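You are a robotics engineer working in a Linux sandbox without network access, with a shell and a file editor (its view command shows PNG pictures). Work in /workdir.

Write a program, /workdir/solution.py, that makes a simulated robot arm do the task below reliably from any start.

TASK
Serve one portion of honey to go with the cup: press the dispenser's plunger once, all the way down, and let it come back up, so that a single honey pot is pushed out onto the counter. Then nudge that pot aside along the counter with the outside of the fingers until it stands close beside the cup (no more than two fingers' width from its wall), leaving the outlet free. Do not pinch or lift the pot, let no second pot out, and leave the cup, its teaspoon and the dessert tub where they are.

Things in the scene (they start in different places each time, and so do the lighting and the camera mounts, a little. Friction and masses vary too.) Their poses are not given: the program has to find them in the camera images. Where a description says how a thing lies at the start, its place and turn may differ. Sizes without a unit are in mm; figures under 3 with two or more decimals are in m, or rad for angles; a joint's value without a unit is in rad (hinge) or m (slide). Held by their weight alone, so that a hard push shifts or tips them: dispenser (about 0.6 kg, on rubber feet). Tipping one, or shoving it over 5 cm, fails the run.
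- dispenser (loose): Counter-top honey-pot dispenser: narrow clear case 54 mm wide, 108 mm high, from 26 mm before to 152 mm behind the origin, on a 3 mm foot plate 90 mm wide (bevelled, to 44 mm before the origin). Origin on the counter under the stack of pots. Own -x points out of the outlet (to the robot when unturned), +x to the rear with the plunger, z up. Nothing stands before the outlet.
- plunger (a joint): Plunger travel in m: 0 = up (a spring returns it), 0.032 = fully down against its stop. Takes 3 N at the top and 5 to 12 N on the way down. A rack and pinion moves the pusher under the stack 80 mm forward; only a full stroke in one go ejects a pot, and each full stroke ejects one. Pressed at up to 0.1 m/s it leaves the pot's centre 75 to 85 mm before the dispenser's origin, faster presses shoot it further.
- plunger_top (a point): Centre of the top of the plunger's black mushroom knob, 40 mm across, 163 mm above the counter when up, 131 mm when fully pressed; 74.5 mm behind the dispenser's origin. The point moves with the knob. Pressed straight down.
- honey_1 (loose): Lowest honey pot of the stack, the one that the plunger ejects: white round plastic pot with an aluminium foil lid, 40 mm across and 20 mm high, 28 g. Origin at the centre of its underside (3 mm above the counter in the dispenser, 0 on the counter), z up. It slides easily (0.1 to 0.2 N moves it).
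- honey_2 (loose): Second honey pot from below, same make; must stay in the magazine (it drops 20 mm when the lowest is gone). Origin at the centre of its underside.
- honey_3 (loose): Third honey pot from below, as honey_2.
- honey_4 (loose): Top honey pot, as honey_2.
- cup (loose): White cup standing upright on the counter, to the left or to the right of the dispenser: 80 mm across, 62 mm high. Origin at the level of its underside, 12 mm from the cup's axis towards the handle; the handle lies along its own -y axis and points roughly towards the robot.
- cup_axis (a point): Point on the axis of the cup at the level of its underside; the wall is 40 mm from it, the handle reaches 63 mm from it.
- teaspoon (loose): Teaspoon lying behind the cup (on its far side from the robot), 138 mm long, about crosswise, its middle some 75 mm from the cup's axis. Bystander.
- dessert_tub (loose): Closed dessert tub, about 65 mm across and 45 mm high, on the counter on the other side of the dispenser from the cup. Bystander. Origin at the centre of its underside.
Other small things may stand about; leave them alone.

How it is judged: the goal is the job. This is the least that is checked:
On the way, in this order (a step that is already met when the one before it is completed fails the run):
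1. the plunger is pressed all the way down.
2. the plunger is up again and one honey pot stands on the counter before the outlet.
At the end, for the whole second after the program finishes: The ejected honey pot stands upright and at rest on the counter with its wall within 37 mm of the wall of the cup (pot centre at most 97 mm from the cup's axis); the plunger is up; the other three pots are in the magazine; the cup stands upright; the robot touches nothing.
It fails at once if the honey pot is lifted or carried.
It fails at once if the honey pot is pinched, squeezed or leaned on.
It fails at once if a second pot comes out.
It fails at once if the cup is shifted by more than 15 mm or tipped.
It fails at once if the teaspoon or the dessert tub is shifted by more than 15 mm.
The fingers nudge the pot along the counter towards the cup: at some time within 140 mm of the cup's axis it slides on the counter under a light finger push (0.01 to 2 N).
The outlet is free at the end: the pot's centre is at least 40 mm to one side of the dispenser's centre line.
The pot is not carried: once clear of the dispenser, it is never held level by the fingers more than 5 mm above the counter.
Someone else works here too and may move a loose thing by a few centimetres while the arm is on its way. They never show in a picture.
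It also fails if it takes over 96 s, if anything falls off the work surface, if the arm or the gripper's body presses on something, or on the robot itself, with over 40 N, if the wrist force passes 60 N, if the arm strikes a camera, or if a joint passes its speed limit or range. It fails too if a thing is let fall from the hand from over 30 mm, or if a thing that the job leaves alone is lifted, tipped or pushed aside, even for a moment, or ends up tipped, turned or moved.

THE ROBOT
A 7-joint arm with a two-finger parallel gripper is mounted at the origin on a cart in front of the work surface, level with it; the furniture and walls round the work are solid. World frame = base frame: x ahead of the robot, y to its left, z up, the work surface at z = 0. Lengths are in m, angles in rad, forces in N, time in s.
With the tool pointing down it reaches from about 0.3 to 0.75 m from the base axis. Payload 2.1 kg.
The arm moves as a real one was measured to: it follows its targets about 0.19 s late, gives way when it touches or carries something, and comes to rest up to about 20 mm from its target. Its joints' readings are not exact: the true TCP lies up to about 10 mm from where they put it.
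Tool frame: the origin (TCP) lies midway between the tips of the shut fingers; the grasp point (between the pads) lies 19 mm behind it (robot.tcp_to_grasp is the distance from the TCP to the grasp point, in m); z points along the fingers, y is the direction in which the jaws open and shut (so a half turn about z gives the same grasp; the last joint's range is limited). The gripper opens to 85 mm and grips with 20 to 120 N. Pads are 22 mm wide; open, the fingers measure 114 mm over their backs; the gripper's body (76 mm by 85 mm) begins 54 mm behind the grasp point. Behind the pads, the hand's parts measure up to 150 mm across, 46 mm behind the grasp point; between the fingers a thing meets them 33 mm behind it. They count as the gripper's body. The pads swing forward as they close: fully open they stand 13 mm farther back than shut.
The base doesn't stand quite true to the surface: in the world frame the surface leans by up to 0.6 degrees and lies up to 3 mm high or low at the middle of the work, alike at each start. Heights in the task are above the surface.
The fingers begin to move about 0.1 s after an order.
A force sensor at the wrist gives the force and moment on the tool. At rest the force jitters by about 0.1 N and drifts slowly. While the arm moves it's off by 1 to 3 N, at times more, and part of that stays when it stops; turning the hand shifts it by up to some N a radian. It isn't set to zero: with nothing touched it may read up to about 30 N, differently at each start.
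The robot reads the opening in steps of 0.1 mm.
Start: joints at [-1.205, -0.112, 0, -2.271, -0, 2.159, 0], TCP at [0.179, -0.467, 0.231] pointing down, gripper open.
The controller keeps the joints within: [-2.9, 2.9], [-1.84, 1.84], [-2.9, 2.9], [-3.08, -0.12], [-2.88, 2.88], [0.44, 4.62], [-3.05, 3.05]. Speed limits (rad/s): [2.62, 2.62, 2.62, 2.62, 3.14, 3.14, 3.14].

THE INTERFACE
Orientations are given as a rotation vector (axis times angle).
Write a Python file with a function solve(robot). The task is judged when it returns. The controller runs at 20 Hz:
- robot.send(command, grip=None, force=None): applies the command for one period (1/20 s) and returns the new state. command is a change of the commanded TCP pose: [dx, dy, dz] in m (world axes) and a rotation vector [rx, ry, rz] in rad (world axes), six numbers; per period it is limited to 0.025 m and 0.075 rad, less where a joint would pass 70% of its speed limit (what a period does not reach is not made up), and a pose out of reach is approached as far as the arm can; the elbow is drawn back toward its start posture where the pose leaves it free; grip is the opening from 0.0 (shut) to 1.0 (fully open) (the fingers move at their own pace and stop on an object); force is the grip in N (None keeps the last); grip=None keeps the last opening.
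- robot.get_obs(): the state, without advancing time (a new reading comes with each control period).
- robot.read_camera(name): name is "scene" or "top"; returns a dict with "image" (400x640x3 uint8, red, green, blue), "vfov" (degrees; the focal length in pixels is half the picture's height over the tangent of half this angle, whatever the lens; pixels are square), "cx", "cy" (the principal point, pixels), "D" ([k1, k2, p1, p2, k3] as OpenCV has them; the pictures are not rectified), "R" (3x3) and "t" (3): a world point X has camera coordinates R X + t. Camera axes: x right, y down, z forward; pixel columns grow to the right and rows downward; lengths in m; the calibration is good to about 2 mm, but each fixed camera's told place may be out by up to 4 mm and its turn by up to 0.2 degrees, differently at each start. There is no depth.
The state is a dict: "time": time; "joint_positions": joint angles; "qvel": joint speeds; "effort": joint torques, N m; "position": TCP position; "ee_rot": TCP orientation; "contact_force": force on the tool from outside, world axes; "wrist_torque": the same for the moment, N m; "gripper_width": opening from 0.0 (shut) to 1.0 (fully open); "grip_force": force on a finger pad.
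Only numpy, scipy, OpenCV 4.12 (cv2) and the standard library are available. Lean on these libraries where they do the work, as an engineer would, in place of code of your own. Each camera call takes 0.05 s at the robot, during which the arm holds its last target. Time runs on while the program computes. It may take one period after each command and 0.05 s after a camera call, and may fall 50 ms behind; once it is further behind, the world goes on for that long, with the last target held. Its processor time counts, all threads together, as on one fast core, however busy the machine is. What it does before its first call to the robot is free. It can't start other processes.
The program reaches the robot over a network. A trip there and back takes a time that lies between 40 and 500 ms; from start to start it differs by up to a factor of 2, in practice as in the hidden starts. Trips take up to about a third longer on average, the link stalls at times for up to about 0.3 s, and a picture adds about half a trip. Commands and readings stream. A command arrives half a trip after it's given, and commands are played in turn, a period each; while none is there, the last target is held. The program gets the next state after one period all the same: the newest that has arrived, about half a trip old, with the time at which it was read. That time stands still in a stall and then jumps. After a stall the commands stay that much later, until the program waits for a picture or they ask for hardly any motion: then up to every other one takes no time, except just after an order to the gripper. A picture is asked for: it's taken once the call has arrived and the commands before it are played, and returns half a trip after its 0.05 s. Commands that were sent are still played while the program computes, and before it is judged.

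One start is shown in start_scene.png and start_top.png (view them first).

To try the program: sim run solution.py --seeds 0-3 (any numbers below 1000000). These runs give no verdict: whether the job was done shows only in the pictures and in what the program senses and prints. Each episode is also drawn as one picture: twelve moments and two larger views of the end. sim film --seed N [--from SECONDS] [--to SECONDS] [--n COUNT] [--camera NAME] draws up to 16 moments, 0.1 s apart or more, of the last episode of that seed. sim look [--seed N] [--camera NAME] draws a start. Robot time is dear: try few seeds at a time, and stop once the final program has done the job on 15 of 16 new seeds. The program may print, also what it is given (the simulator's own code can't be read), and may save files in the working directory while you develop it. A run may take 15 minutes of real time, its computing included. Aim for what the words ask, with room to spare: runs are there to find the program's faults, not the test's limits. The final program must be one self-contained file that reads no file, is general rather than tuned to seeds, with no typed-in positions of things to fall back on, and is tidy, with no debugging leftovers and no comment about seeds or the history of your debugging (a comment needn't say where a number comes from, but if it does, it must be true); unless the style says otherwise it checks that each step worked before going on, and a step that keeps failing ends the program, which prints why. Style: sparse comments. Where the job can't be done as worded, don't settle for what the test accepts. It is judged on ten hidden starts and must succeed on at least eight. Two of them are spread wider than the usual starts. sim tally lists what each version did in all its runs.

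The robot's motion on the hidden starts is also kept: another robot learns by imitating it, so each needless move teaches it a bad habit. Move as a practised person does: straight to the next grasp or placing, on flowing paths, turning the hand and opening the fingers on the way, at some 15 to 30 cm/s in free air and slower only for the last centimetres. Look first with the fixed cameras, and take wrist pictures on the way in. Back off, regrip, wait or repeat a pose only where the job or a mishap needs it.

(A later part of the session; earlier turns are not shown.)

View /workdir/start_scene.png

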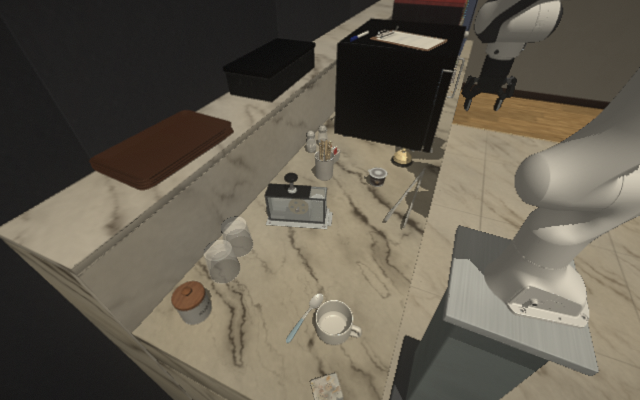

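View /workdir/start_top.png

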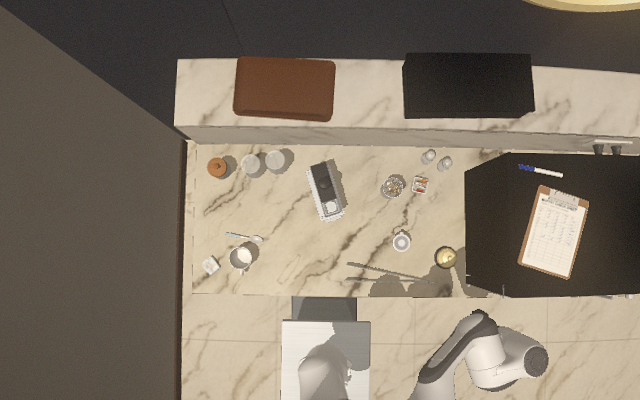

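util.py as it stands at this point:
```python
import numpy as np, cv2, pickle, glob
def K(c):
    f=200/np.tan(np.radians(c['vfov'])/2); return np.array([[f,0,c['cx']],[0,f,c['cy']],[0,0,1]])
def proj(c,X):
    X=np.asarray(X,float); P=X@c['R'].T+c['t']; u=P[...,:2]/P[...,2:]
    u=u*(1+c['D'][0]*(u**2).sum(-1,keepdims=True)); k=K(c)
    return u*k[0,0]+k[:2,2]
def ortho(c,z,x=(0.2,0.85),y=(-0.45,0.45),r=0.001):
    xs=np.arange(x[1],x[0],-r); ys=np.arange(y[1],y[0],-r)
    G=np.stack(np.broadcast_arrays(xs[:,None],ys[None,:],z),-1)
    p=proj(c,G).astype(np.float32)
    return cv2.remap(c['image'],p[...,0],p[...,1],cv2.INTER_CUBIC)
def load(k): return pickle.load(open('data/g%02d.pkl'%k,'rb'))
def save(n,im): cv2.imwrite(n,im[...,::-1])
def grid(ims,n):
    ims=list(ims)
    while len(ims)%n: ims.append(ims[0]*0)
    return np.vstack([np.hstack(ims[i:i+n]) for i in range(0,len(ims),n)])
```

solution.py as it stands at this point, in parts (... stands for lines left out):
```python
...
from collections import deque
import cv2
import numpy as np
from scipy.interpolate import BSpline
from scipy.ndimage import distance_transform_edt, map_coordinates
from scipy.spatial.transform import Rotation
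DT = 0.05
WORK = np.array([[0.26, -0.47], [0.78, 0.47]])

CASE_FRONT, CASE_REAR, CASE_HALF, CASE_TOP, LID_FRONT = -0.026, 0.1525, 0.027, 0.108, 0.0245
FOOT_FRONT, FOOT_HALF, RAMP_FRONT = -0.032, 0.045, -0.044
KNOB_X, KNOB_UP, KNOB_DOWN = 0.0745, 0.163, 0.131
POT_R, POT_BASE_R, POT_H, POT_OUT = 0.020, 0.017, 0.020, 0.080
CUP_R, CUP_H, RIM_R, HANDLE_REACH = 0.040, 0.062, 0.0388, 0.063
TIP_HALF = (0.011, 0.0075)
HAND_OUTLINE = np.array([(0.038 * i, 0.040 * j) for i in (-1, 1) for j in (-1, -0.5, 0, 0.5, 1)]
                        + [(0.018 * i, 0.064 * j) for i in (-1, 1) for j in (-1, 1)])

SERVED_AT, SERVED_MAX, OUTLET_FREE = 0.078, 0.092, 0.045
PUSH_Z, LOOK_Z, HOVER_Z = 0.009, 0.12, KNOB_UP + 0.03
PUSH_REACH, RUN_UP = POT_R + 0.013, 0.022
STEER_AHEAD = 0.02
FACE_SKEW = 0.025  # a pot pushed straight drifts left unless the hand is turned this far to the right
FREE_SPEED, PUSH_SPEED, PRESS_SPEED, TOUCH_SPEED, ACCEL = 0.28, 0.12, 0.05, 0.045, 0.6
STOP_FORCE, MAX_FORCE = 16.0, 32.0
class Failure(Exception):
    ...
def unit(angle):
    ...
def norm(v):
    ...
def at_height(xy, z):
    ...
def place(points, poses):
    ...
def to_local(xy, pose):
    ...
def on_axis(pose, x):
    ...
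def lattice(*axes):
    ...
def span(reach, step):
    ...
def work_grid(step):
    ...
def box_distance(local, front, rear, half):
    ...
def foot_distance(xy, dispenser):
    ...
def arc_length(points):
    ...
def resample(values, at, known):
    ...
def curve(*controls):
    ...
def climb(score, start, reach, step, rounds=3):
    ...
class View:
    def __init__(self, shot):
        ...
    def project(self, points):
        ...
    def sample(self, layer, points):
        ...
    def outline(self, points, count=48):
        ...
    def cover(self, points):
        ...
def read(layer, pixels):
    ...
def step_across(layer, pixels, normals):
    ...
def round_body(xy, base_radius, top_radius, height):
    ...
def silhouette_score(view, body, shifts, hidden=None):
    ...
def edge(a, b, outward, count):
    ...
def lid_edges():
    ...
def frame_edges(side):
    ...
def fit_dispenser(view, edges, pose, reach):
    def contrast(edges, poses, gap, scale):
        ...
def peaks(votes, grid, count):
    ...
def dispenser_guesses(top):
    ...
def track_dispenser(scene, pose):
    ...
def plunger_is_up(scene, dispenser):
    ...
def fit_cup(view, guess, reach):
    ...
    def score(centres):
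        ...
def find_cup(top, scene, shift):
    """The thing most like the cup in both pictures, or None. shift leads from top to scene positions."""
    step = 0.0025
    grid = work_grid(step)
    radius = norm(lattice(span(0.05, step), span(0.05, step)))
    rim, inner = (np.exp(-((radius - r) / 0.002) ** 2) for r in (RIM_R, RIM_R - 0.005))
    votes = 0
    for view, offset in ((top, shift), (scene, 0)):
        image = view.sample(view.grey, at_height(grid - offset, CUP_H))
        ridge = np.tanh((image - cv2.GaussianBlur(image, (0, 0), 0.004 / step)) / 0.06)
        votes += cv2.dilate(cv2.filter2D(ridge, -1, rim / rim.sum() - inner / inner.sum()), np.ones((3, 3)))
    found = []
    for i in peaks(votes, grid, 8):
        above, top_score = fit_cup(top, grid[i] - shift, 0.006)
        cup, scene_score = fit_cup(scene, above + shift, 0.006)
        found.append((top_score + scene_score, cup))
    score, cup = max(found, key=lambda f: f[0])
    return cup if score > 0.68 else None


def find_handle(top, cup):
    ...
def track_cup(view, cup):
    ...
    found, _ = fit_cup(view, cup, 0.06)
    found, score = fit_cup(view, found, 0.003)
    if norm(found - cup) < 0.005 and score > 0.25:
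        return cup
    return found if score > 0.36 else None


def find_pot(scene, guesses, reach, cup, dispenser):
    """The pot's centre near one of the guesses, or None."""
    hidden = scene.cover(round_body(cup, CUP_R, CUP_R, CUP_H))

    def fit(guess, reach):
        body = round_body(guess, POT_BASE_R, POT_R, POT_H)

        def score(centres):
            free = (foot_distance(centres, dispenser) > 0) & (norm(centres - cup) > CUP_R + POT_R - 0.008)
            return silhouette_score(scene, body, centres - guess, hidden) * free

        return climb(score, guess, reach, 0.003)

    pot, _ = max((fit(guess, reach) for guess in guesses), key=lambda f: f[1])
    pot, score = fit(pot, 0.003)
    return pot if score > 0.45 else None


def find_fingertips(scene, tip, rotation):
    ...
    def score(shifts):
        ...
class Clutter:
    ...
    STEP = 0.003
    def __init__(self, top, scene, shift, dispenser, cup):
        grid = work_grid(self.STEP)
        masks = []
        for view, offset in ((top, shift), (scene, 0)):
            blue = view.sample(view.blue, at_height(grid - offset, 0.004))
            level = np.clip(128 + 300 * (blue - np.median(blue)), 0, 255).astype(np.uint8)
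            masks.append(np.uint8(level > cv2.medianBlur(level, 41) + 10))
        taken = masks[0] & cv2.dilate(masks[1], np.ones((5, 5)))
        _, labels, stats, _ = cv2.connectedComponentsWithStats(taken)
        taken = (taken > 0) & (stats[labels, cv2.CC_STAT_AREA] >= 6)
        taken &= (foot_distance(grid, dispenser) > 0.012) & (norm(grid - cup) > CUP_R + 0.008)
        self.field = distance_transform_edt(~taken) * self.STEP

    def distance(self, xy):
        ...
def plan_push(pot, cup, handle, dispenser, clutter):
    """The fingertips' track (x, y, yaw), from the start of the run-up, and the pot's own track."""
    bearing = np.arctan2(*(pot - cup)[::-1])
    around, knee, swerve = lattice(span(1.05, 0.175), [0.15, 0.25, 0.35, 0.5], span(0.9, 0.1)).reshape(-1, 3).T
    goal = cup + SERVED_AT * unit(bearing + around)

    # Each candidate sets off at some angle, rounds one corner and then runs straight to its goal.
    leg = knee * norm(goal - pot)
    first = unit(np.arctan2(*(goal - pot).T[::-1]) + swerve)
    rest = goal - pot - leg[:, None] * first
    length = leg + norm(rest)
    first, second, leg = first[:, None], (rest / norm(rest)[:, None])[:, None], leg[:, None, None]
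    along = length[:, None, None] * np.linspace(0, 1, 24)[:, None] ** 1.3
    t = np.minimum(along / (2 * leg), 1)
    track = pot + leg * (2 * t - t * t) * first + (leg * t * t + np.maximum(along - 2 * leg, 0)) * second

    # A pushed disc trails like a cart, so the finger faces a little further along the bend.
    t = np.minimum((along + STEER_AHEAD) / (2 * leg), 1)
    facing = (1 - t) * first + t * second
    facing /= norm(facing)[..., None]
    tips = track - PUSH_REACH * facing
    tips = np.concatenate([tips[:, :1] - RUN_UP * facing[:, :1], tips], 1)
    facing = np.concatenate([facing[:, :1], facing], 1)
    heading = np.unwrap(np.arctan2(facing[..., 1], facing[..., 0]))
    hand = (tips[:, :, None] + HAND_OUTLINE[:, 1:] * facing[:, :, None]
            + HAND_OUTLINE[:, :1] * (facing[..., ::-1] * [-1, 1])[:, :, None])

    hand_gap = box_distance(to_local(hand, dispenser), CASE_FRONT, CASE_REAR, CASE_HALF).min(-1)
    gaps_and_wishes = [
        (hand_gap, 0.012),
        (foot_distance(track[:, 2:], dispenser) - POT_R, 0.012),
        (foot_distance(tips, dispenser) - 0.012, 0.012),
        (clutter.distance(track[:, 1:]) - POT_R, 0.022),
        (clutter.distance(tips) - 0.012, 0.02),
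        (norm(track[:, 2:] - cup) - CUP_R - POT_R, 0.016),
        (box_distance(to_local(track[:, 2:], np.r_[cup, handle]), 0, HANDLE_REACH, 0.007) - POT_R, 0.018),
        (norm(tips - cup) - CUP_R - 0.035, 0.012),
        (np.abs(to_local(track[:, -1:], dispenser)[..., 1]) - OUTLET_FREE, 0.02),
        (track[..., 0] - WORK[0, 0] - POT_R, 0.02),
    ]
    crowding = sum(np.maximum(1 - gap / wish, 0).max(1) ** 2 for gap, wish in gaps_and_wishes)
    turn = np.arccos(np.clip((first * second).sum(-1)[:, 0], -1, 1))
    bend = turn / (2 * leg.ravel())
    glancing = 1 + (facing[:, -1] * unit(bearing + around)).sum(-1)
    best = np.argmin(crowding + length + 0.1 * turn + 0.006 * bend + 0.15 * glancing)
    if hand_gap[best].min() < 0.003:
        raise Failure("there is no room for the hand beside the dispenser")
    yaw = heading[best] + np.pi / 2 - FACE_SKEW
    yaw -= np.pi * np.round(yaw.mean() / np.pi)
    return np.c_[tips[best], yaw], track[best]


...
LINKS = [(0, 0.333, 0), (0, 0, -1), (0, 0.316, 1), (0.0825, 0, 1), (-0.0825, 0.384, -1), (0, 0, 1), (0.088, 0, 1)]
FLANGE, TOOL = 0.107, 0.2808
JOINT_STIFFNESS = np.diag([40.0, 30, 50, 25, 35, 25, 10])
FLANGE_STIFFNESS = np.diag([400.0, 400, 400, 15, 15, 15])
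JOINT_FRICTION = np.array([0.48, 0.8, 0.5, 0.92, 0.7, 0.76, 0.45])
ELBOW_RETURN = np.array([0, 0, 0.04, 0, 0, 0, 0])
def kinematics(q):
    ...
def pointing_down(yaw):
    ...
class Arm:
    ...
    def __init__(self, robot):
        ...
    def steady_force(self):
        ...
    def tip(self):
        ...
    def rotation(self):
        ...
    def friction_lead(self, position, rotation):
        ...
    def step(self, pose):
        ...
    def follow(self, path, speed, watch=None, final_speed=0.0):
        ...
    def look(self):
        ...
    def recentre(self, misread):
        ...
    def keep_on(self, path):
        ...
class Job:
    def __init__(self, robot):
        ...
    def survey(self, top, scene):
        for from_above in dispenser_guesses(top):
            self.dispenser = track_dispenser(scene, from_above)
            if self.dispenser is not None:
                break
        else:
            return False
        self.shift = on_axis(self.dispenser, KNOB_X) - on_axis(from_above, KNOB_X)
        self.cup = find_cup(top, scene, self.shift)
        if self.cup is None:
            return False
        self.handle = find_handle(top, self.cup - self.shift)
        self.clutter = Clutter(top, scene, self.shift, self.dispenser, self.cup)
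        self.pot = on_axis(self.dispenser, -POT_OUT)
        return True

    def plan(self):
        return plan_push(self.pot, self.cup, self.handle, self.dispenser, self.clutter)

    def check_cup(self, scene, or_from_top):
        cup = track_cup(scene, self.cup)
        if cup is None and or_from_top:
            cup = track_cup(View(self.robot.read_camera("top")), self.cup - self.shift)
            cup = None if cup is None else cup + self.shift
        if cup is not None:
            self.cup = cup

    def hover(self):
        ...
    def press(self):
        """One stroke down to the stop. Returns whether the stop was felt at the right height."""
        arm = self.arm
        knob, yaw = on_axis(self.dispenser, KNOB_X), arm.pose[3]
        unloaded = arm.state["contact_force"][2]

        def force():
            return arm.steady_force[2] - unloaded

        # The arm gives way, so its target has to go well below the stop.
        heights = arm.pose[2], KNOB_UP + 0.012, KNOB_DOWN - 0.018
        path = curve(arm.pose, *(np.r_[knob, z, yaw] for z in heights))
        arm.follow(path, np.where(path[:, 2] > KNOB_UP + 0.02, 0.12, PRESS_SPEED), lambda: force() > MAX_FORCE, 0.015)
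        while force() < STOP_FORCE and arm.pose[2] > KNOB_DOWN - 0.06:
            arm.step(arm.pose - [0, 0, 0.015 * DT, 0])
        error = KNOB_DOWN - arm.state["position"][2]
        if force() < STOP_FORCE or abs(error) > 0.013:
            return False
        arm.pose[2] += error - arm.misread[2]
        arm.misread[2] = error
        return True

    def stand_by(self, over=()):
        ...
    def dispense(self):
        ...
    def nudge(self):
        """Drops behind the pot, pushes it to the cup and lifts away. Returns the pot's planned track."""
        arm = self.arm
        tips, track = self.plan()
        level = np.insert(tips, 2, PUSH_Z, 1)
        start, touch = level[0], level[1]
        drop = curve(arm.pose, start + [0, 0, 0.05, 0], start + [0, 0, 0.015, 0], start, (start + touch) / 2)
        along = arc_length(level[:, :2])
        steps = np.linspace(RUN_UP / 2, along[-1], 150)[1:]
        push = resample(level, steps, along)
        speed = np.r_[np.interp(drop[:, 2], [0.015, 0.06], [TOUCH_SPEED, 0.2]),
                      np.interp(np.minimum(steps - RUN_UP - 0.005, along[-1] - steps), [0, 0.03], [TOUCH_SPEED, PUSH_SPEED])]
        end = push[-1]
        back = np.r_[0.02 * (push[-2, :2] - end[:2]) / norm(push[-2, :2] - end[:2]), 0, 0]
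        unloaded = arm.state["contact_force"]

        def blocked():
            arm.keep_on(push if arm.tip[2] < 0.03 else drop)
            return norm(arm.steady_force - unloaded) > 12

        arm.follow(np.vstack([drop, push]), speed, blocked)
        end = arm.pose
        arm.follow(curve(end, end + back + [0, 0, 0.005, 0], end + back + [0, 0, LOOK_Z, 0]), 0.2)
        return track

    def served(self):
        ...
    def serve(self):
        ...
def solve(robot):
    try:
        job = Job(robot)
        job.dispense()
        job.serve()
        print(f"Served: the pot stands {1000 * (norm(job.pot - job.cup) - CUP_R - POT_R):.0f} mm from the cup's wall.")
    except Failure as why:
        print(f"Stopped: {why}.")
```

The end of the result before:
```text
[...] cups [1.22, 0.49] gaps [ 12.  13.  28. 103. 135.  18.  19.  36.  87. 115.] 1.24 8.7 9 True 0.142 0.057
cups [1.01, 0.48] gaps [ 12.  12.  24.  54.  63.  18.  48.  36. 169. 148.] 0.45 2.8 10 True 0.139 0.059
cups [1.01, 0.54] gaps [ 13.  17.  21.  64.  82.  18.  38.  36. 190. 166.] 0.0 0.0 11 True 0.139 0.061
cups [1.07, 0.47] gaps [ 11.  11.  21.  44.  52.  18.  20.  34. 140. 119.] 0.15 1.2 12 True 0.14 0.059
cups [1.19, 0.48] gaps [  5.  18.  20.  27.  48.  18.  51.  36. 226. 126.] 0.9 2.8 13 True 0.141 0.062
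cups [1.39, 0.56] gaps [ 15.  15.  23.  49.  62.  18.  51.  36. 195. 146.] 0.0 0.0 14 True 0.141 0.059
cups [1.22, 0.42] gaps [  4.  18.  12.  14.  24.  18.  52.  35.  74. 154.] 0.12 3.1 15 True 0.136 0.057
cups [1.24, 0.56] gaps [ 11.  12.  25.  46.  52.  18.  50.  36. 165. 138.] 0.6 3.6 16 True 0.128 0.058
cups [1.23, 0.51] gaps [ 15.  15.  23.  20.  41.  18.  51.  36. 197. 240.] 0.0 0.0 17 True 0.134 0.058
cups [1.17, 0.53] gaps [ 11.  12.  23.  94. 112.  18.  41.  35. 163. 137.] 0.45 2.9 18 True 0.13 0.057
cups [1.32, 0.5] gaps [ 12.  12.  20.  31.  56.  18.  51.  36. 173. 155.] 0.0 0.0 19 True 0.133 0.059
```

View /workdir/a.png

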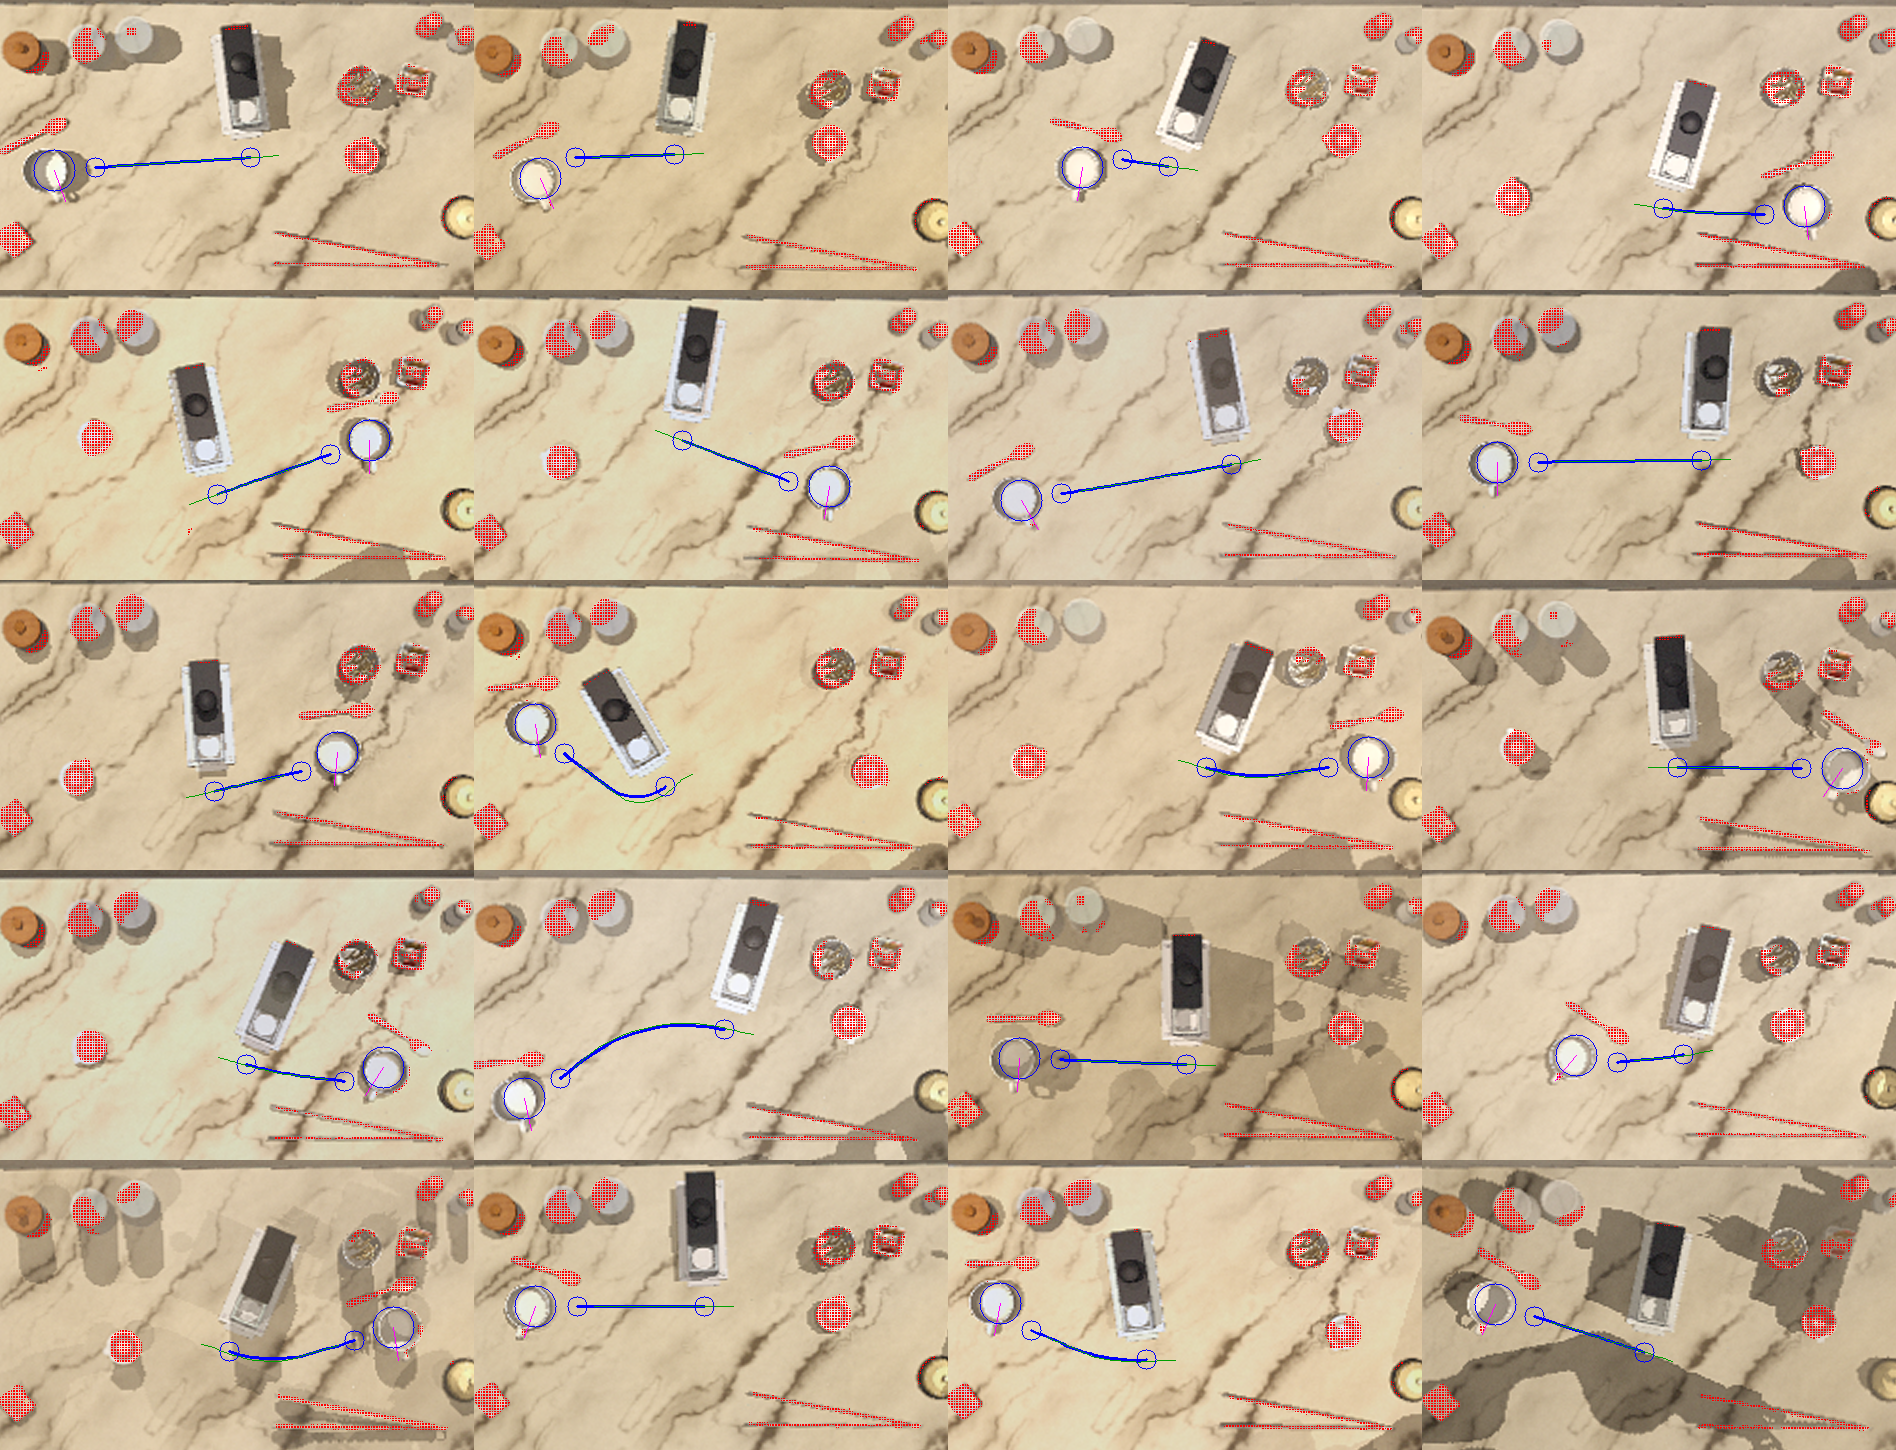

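```bash
cd /workdir; cat > t10.py <<'E'
from util import save,grid,pickle,glob
from solution import *
fs=sorted(glob.glob('data/r_*')); ims=[]; 
G=lattice(span(.08,.001),span(.08,.001)); H=(.055,.065,.075,.085,.095,.105); free=np.zeros((len(H),)+G.shape[:2])
for f in fs:
    LOG,SH,EV,J=pickle.load(open(f,'rb'))
    for e in [e for e in EV if e[0]=='finger'][1:2]:
        _,i,tip,R,sh=e; v=View(SH[i][1]); tip=tip+sh
        dark=np.median(v.sample(v.grey,(tip+lattice(span(.01,.005),[0],[-.09,-.08]).reshape(-1,3)@R.T)[None]))
        ctr=np.median(v.sample(v.blue,at_height(work_grid(.02),0.)))
        for k,h in enumerate(H):
            P=tip+at_height(G,-h)@R.T
            free[k]+=(v.sample(v.blue,P)<ctr+.04)&(v.sample(v.grey,P)>dark+.3)
for k in range(len(H)):
    im=cv2.resize((255*np.clip(free[k]/2,0,1)).astype(np.uint8),None,fx=3,fy=3,interpolation=0); im=np.dstack([im]*3).copy()
    for x,y in HAND_OUTLINE: cv2.circle(im,(int((y+.08)*3000),int((x+.08)*3000)),3,(255,0,0),-1)
    cv2.putText(im,str(H[k]),(5,20),0,.7,(0,160,0),2); ims.append(im)
save('a.png',grid(ims,3))
E
python3 t10.py
```

View /workdir/a.png

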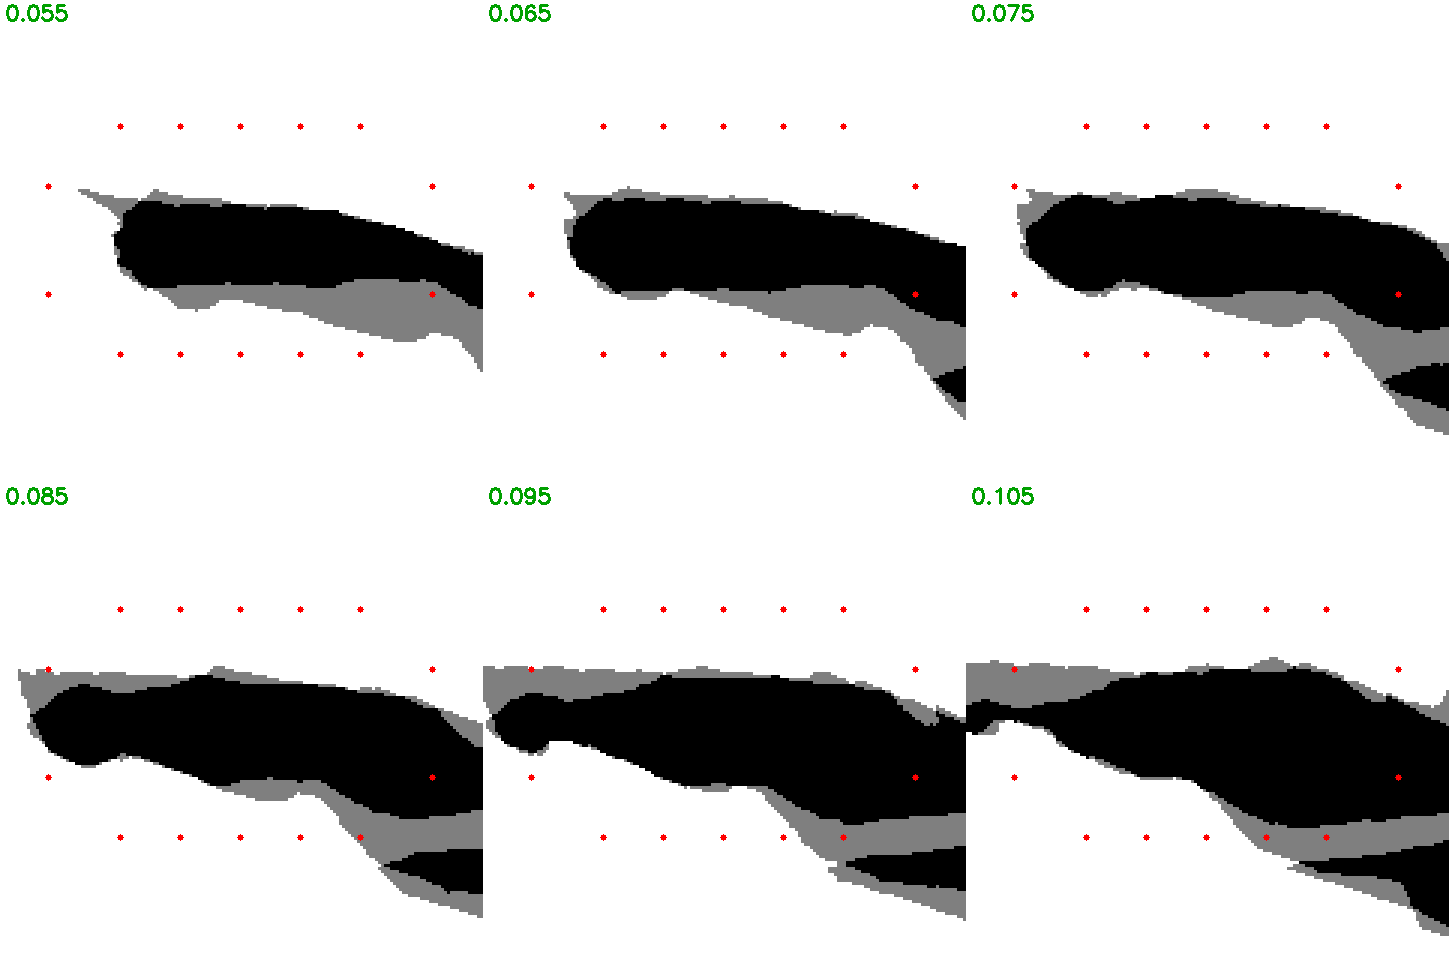

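```bash
cd /workdir; python3 - <<'E'
s=open('solution.py').read()
i=s.index('HAND_OUTLINE ='); j=s.index('\n\nSERVED_AT')
s=s[:i]+'''HAND_OUTLINE = np.array([(side * across, along) for side in (-1, 1) for across, along in (
    (0.018, -0.064), (0.026, -0.042), (0.032, -0.021), (0.034, 0), (0.032, 0.021), (0.026, 0.042), (0.018, 0.064))])'''+s[j:]
s=s.replace("(hand_gap, 0.012)","(hand_gap, 0.016)").replace("hand_gap[best].min() < 0.003","hand_gap[best].min() < 0")
open('solution.py','w').write(s)
E
python3 t7.py | cut -c1-100; cat > t11.py <<'E'
from util import pickle,glob
from solution import *
import time
np.set_printoptions(suppress=True,linewidth=220,precision=1)
rng=np.random.default_rng(0)
for f in sorted(glob.glob('data/r_*')):
    LOG,SH,EV,J=pickle.load(open(f,'rb')); sc=[View(s[1]) for s in SH if s[0]=='scene']
    j=Job.__new__(Job); j.survey(View(SH[0][1]),sc[0]); out=[]
    pot=[e for e in EV if e[0]=='push'][0][3][0]
    def err(a,b): return '-' if a is None else '%.0f'%(1000*norm(a[:2]-b[:2]))
    D=[unit(a)*r for a,r in zip(rng.uniform(0,6.3,5),rng.uniform(.015,.05,5))]
    print(f[5:],'disp',[err(track_dispenser(sc[1],j.dispenser+np.r_[d,rng.uniform(-.25,.25)]),j.dispenser) for d in D],
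      'cup',[[err(track_cup(v,j.cup+d),j.cup) for d in D[:3]] for v in (sc[1],sc[2],sc[-1])], 'top',[err(track_cup(View(SH[0][1]),j.cup-j.shift+d),j.cup-j.shift) for d in D[:2]],
      'pot',[err(find_pot(sc[2],[pot+d],.06,j.cup,j.dispenser),pot) for d in D[:3]], 'nopot',err(find_pot(sc[1],[e for e in EV if e[0]=='push'][0][3][::3],.045,j.cup,j.dispenser),pot))
E
python3 t11.py
```

```text
cups [1.14, 0.51] gaps [ 18.  14.  22.  75. 105.  18.  48.  36. 249. 195.] 0.0 0.0 0 True 0.164 0.05
cups [1.22, 0.54] gaps [ 15.  17.  19.  40.  71.  18.  51.  33. 141. 225.] 0.0 0.0 1 True 0.162 0.06
cups [1.1, 0.59] gaps [ 14.  17.  17.  17.  45.  18.  51.  35.  41. 197.] 0.0 0.0 2 True 0.134 0.058
cups [1.12, 0.5] gaps [ 18.  12.  22.  22.  30.  18.  51.  35. 144. 118.] 0.13 1.4 3 True 0.135 0.05
cups [1.18, 0.43] gaps [ 16.  12.  21.  62.  34.  18.  47.  36. 182. 140.] 0.0 0.0 4 True 0.128 0.06
cups [1.1, 0.46] gaps [ 14.  18.  18.  20.  29.  18.  51.  35. 166. 163.] 0.0 0.0 5 True 0.132 0.06
cups [1.11, 0.43] gaps [ 20.  16.  24.  58.  94.  18.  45.  36. 282. 143.] 0.0 0.0 6 True 0.129 0.05
cups [1.08, 0.49] gaps [ 18.  17.  22.  37.  62.  18.  51.  36. 264. 189.] 0.0 0.0 7 True 0.127 0.06
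cups [1.17, 0.52] gaps [ 16.  12.  20.  46.  54.  18.  38.  35. 122. 113.] 0.0 0.0 8 True 0.137 0.06
cups [1.22, 0.49] gaps [ 23.  13.  28. 103. 135.  18.  19.  36.  87. 115.] 1.24 8.7 9 True 0.137 0.0
cups [1.01, 0.48] gaps [ 18.  11.  22.  60.  66.  18.  43.  35. 177. 146.] 0.31 1.9 10 True 0.136 0.
cups [1.01, 0.54] gaps [ 17.  17.  21.  64.  82.  18.  38.  36. 190. 166.] 0.0 0.0 11 True 0.137 0.0
cups [1.07, 0.47] gaps [ 17.  11.  21.  44.  52.  18.  20.  34. 140. 119.] 0.15 1.2 12 True 0.146 0.
cups [1.19, 0.48] gaps [ 14.  18.  19.  27.  52.  18.  51.  36. 226. 126.] 0.74 3.2 13 True 0.136 0.
cups [1.39, 0.56] gaps [ 19.  15.  23.  49.  62.  18.  51.  36. 195. 146.] 0.0 0.0 14 True 0.137 0.0
cups [1.22, 0.42] gaps [ 10.  18.  14.  14.  24.  18.  52.  35.  74. 154.] 0.0 0.0 15 True 0.141 0.0
cups [1.24, 0.56] gaps [ 19.  11.  25.  46.  57.  18.  50.  36. 165. 141.] 0.53 4.4 16 True 0.145 0.
cups [1.23, 0.51] gaps [ 19.  15.  23.  20.  41.  18.  51.  36. 197. 240.] 0.0 0.0 17 True 0.143 0.0
cups [1.17, 0.53] gaps [ 19.  12.  24.  94. 111.  18.  41.  34. 163. 137.] 0.4 3.5 18 True 0.134 0.0
cups [1.32, 0.5] gaps [ 16.  12.  20.  31.  56.  18.  51.  36. 173. 155.] 0.0 0.0 19 True 0.127 0.05
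r_3680_3610.pkl disp ['1', '0', '0', '0', '0'] cup [['1', '0', '1'], ['1', '0', '1'], ['1', '0', '1']] top ['8', '8'] pot ['0', '0', '0'] nopot -
r_4120_2744.pkl disp ['0', '0', '0', '0', '1'] cup [['1', '1', '0'], ['-', '-', '-'], ['0', '1', '1']] top ['0', '1'] pot ['0', '0', '0'] nopot -
r_4380_3190.pkl disp ['0', '0', '0', '0', '0'] cup [['1', '1', '1'], ['1', '1', '1'], ['1', '1', '1']] top ['3', '3'] pot ['0', '0', '0'] nopot -
r_4470_1520.pkl disp ['0', '0', '0', '0', '0'] cup [['2', '2', '2'], ['1', '1', '0'], ['3', '2', '2']] top ['4', '4'] pot ['0', '0', '0'] nopot 138
r_4645_3260.pkl disp ['0', '0', '0', '0', '0'] cup [['1', '1', '0'], ['0', '1', '0'], ['2', '2', '2']] top ['5', '4'] pot ['0', '0', '0'] nopot -
r_4680_3105.pkl disp ['1', '0', '0', '0', '1'] cup [['1', '1', '1'], ['1', '1', '1'], ['0', '1', '1']] top ['4', '4'] pot ['0', '0', '0'] nopot 357
r_4780_2949.pkl disp ['0', '1', '0', '0', '0'] cup [['1', '1', '1'], ['-', '-', '-'], ['-', '-', '-']] top ['3', '2'] pot ['0', '0', '0'] nopot -
r_5195_3425.pkl disp ['0', '0', '0', '0', '0'] cup [['1', '1', '1'], ['0', '1', '0'], ['1', '1', '1']] top ['4', '4'] pot ['0', '0', '0'] nopot 267
r_5245_3570.pkl disp ['0', '0', '0', '0', '0'] cup [['1', '0', '1'], ['1', '1', '1'], ['1', '1', '1']] top ['5', '6'] pot ['0', '0', '0'] nopot -
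r_5280_3125.pkl disp ['0', '0', '0', '0', '0'] cup [['1', '1', '1'], ['-', '-', '-'], ['2', '2', '2']] top ['1', '2'] pot ['0', '0', '0'] nopot -
r_5320_3370.pkl disp ['0', '0', '0', '0', '0'] cup [['1', '0', '0'], ['1', '0', '0'], ['1', '0', '0']] top ['7', '7'] pot ['0', '0', '0'] nopot -
```

```bash
cd /workdir; python3 - <<'E'
s=open('solution.py').read()
def rep(a,b,n=1):
    global s
    assert s.count(a)==n,(s.count(a),a); s=s.replace(a,b)
rep('''    """The thing most like the cup in both pictures, or None. shift leads from top to scene positions."""''','''    """The cup's axis in the scene and in the top picture, or None. shift leads roughly from top to scene."""''')
rep("inner / inner.sum()), np.ones((3, 3)))","inner / inner.sum()), np.ones((5, 5)))")
rep('''grid[i] - shift, 0.006)
        cup, scene_score = fit_cup(scene, above + shift, 0.006)
        found.append((top_score + scene_score, cup))
    score, cup = max(found, key=lambda f: f[0])
    return cup if score > 0.68 else None''','''grid[i] - shift, 0.009)
        cup, scene_score = fit_cup(scene, above + shift, 0.012)
        found.append((top_score + scene_score, (cup, above)))
    score, cup = max(found, key=lambda f: f[0])
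    return cup if score > 0.72 else None''')
rep('''        self.shift = on_axis(self.dispenser, KNOB_X) - on_axis(from_above, KNOB_X)
        self.cup = find_cup(top, scene, self.shift)
        if self.cup is None:
            return False
        self.handle = find_handle(top, self.cup - self.shift)
        self.clutter = Clutter(top, scene, self.shift, self.dispenser, self.cup)
''','''        shift = on_axis(self.dispenser, KNOB_X) - on_axis(from_above, KNOB_X)
        cup = find_cup(top, scene, shift)
        if cup is None:
            return False
        self.cup, self.shift = cup[0], cup[0] - cup[1]
        self.handle = find_handle(top, cup[1])
        self.clutter = Clutter(top, scene, (shift + self.shift) / 2, self.dispenser, self.cup)
''')
rep("cv2.medianBlur(level, 41)","cv2.medianBlur(level, 71)")
rep("masks[0] & cv2.dilate(masks[1], np.ones((5, 5)))","masks[1] & cv2.dilate(masks[0], np.ones((5, 5)))")
rep("(foot_distance(grid, dispenser) > 0.012) & (norm(grid - cup) > CUP_R + 0.008)","(foot_distance(grid, dispenser) > 0.015) & (norm(grid - cup) > CUP_R + 0.016)")
rep("def find_pot(scene, guesses, reach, cup, dispenser):","def find_pot(scene, guesses, reach, cup, dispenser, clutter):")
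rep("            return silhouette_score(scene, body, centres - guess, hidden) * free","            return silhouette_score(scene, body, centres - guess, hidden) * (free & (clutter.distance(centres) > 0.006))")
rep("return pot if score > 0.45","return pot if score > 0.52")
import re
s=re.sub(r"= find_pot\((.*), self.cup, self.dispenser\)",r"= self.find_pot(\1)",s)
rep("    def check_cup(","    def find_pot(self, scene, guesses, reach):\n        return find_pot(scene, guesses, reach, self.cup, self.dispenser, self.clutter)\n\n    def check_cup(")
open('solution.py','w').write(s)
E
sed -i 's/j.cup,j.dispenser)/j.cup,j.dispenser,j.clutter)/g' t11.py; python3 t11.py | sed 's/disp.*top/top/'; python3 t7.py; python3 mk.py; python3 - <<'E'
s=open('/workdir/dbg.py').read()
# faults: stale first dispenser pose, first press misses the knob, first push starts off-centre
s=s.replace("        job.dispense()","        job.dispenser=job.dispenser+[.025,-.03,.15]; job.dispense()")
s=s.replace("        unloaded = arm.state[\"contact_force\"][2]\n","        unloaded = arm.state[\"contact_force\"][2]\n        if not hasattr(self,'f1'): self.f1=1; knob=on_axis(self.dispenser,KNOB_X+.045)\n")
s=s.replace("        start, touch = level[0]","        if not hasattr(self,'f2'): self.f2=1; level[:,0]-=.013\n        start, touch = level[0]")
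open('/workdir/dbg2.py','w').write(s)
E
sim run dbg2.py --seeds 24,23
```

View /workdir/a.png

```text
r_3680_3610.pkl top ['1', '0'] pot ['0', '0', '0'] nopot -
r_4120_2744.pkl top ['0', '1'] pot ['0', '0', '0'] nopot -
r_4380_3190.pkl top ['1', '1'] pot ['0', '0', '0'] nopot -
r_4470_1520.pkl top ['0', '0'] pot ['0', '0', '0'] nopot -
r_4645_3260.pkl top ['0', '0'] pot ['0', '0', '0'] nopot -
r_4680_3105.pkl top ['1', '1'] pot ['0', '0', '0'] nopot -
r_4780_2949.pkl top ['0', '0'] pot ['0', '0', '0'] nopot -
r_5195_3425.pkl top ['1', '1'] pot ['0', '0', '0'] nopot -
r_5245_3570.pkl top ['0', '0'] pot ['0', '0', '0'] nopot -
r_5280_3125.pkl top ['1', '0'] pot ['0', '0', '0'] nopot -
r_5320_3370.pkl top ['1', '0'] pot ['0', '0', '0'] nopot -
cups [1.14, 0.53] gaps [ 18.  14.  22.  58.  92.  18.  45.  36. 249. 196.] 0.0 0.0 0 True 0.148 0.066
cups [1.23, 0.54] gaps [ 15.  17.  19.  38.  69.  18.  51.  33. 140. 225.] 0.0 0.0 1 True 0.143 0.06
cups [1.13, 0.61] gaps [ 10.  18.  12.  24.  48.  18.  51.  36.  35. 195.] 0.12 4.6 2 True 0.136 0.058
cups [1.12, 0.51] gaps [ 19.  12.  23.  21.  29.  18.  51.  36. 139. 123.] 0.27 2.8 3 True 0.141 0.062
cups [1.17, 0.55] gaps [ 16.  12.  21.  59.  82.  18.  48.  36. 182. 140.] 0.0 0.0 4 True 0.148 0.062
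cups [1.1, 0.51] gaps [ 14.  18.  18.  21.  31.  18.  51.  35. 165. 163.] 0.0 0.0 5 True 0.146 0.061
cups [1.11, 0.44] gaps [ 20.  16.  24.  56.  90.  18.  45.  36. 282. 143.] 0.0 0.0 6 True 0.149 0.066
cups [1.09, 0.55] gaps [ 18.  17.  22.  29.  56.  18.  51.  36. 263. 189.] 0.0 0.0 7 True 0.144 0.063
cups [1.16, 0.53] gaps [ 16.  12.  20.  42.  50.  18.  40.  35. 121. 113.] 0.0 0.0 8 True 0.152 0.063
cups [1.21, 0.51] gaps [ 20.  11.  26.  89. 124.  18.  20.  36.  74. 119.] 1.24 8.9 9 True 0.153 0.062
cups [1.02, 0.49] gaps [ 17.  11.  22.  53.  59.  18.  44.  35. 177. 146.] 0.31 1.9 10 True 0.141 0.06
cups [1.02, 0.53] gaps [ 17.  17.  21.  68.  76.  18.  42.  36. 189. 166.] 0.0 0.0 11 True 0.14 0.059
cups [1.07, 0.58] gaps [ 17.  11.  21.  35.  42.  18.  23.  34. 140. 120.] 0.15 1.2 12 True 0.155 0.063
cups [1.2, 0.49] gaps [ 14.  17.  19.  23.  45.  18.  51.  36. 226. 126.] 0.74 3.3 13 True 0.141 0.06
cups [1.4, 0.56] gaps [ 19.  15.  23.  48.  59.  18.  51.  36. 195. 146.] 0.0 0.0 14 True 0.146 0.06
cups [1.23, 0.51] gaps [  9.  17.  15.  18.  28.  18.  51.  31.  74. 141.] 0.31 3.3 15 True 0.141 0.064
cups [1.25, 0.55] gaps [ 19.  11.  25.  45.  54.  18.  50.  36. 165. 141.] 0.53 4.4 16 True 0.147 0.062
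cups [1.23, 0.51] gaps [ 20.  16.  24.  30.  50.  18.  51.  35. 199. 226.] 0.0 0.0 17 True 0.144 0.062
cups [1.18, 0.54] gaps [ 19.  12.  24.  89. 111.  18.  36.  34. 162. 137.] 0.4 3.5 18 True 0.15 0.062
cups [1.33, 0.43] gaps [ 16.  12.  20.  28.  57.  18.  51.  36. 173. 155.] 0.0 0.0 19 True 0.149 0.062
seed 24: ran (32.64 s, 0.58 s of it while the program computed)
  peaks (forces smoothed over 0.04 s; joint_speed as a share of its limit): {'wrist_N': 21.18, 'joint_speed': 0.4}
  printed:
    0 disp [ 0.505 -0.048 -0.4  ] 0.83
    0 disp [ 0.504 -0.05  -0.4  ] 0.778
    0 start [ 0.504 -0.05  -0.4  ] [ 0.425 -0.281]
    4.1 disp [ 0.514 -0.06  -0.336] 0.353
    4.1 disp [ 0.504 -0.05  -0.4  ] 0.798
    4.1 cup [ 0.425 -0.281] 0.543
    4.1 finger [-5.204  1.845 -6.193] 0.717
    8.9 stop 16.569 16.586
    10.9 finger [-2.315 -0.645 -0.019] 0.716
    10.9 cup [ 0.425 -0.281] 0.45
    10.9 disp [ 0.506 -0.05  -0.405] 0.759
    10.9 pot [ 0.491 -0.005] 0.224
    13.0 disp [ 0.507 -0.051 -0.405] 0.797
    13.0 cup [ 0.425 -0.281] 0.55
    13.0 finger [1.218 0.408 0.174] 0.8
    16.2 stop -6.431 16.121
    18.0 finger [-1.405 -1.182  0.794] 0.694
    18.0 cup [ 0.425 -0.282] 0.467
    18.0 disp [ 0.51  -0.052 -0.405] 0.75
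    18.0 pot [ 0.435 -0.023] 0.902
    18.0 push [ 0.435 -0.023] [ 0.401 -0.207] turn 0.13 misread [-7.472 -0.374 -6.431] trim [-1.617 -0.14   3.754] out [-80.043  -3.283]
    23.4 cup [ 0.425 -0.282] 0.457
    23.4 pot [ 0.412 -0.211] 0.142
    23.4 pot [ 0.438 -0.07 ] 0.932
    23.4 end-goal [ 37.442 136.715] lateral 19.675
    25.4 finger [ 1.36  -0.17   0.586] 0.848
    25.4 cup [ 0.424 -0.281] 0.524
    25.4 pot [ 0.439 -0.07 ] 0.868
    25.4 push [ 0.439 -0.07 ] [ 0.456 -0.21 ] turn 0.185 misread [-5.942 -1.201 -6.431] trim [-1.614 -0.437  2.509] out [-57.817 -44.88 ]
    30.6 cup [ 0.424 -0.281] 0.541
    30.6 pot [ 0.459 -0.205] 0.905
    30.6 end-goal [2.667 5.   ] lateral 3.508
    Served: the pot stands 24 mm from the cup's wall.
    /workdir/data/r_4250_2809.pkl
seed 23: ran (27.1 s, 0.47 s of it while the program computed)
  peaks (forces smoothed over 0.04 s; joint_speed as a share of its limit): {'wrist_N': 22.72, 'joint_speed': 0.43}
  printed:
    0 disp [ 0.511 -0.002  0.019] 0.962
    0 disp [0.506 0.002 0.011] 0.882
    0 start [0.506 0.002 0.011] [0.439 0.319]
    4.2 disp [ 0.521 -0.016  0.191] 0.232
    4.2 disp [0.506 0.002 0.011] 0.886
    4.2 cup [0.439 0.319] 0.612
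    4.2 finger [-7.269  0.598 -5.62 ] 0.75
    9.5 stop 16.99 16.266
    11.5 finger [-2.079 -0.905  0.492] 0.655
    11.5 cup [0.439 0.319] 0.621
    11.5 disp [0.507 0.002 0.007] 0.878
    11.5 pot [0.475 0.029] 0.192
    13.8 disp [0.507 0.002 0.007] 0.88
    13.8 cup [0.439 0.319] 0.617
    13.8 finger [ 0.471  0.425 -0.205] 0.728
    17.4 stop -6.096 16.156
    19.1 finger [-0.823 -0.59   0.458] 0.665
    19.1 cup [0.439 0.319] 0.621
    19.1 disp [0.51  0.002 0.007] 0.877
    19.1 pot [ 0.429 -0.   ] 0.796
    19.1 push [ 0.429 -0.   ] [0.436 0.241] turn 0.0 misread [-9.454 -1.553 -6.096] trim [-1.042  1.959  2.783] out [-81.01   -1.326]
    25.0 cup [0.439 0.32 ] 0.579
    25.0 pot [0.433 0.248] 0.096
    25.0 pot [0.446 0.043] 0.419
    Stopped: lost sight of the pot.
    /workdir/data/r_4385_3185.pkl
seed 23 drawn, picture: /workdir/pics/film_30_23.png
seed 24 drawn, picture: /workdir/pics/film_30_24.png
2 run
```

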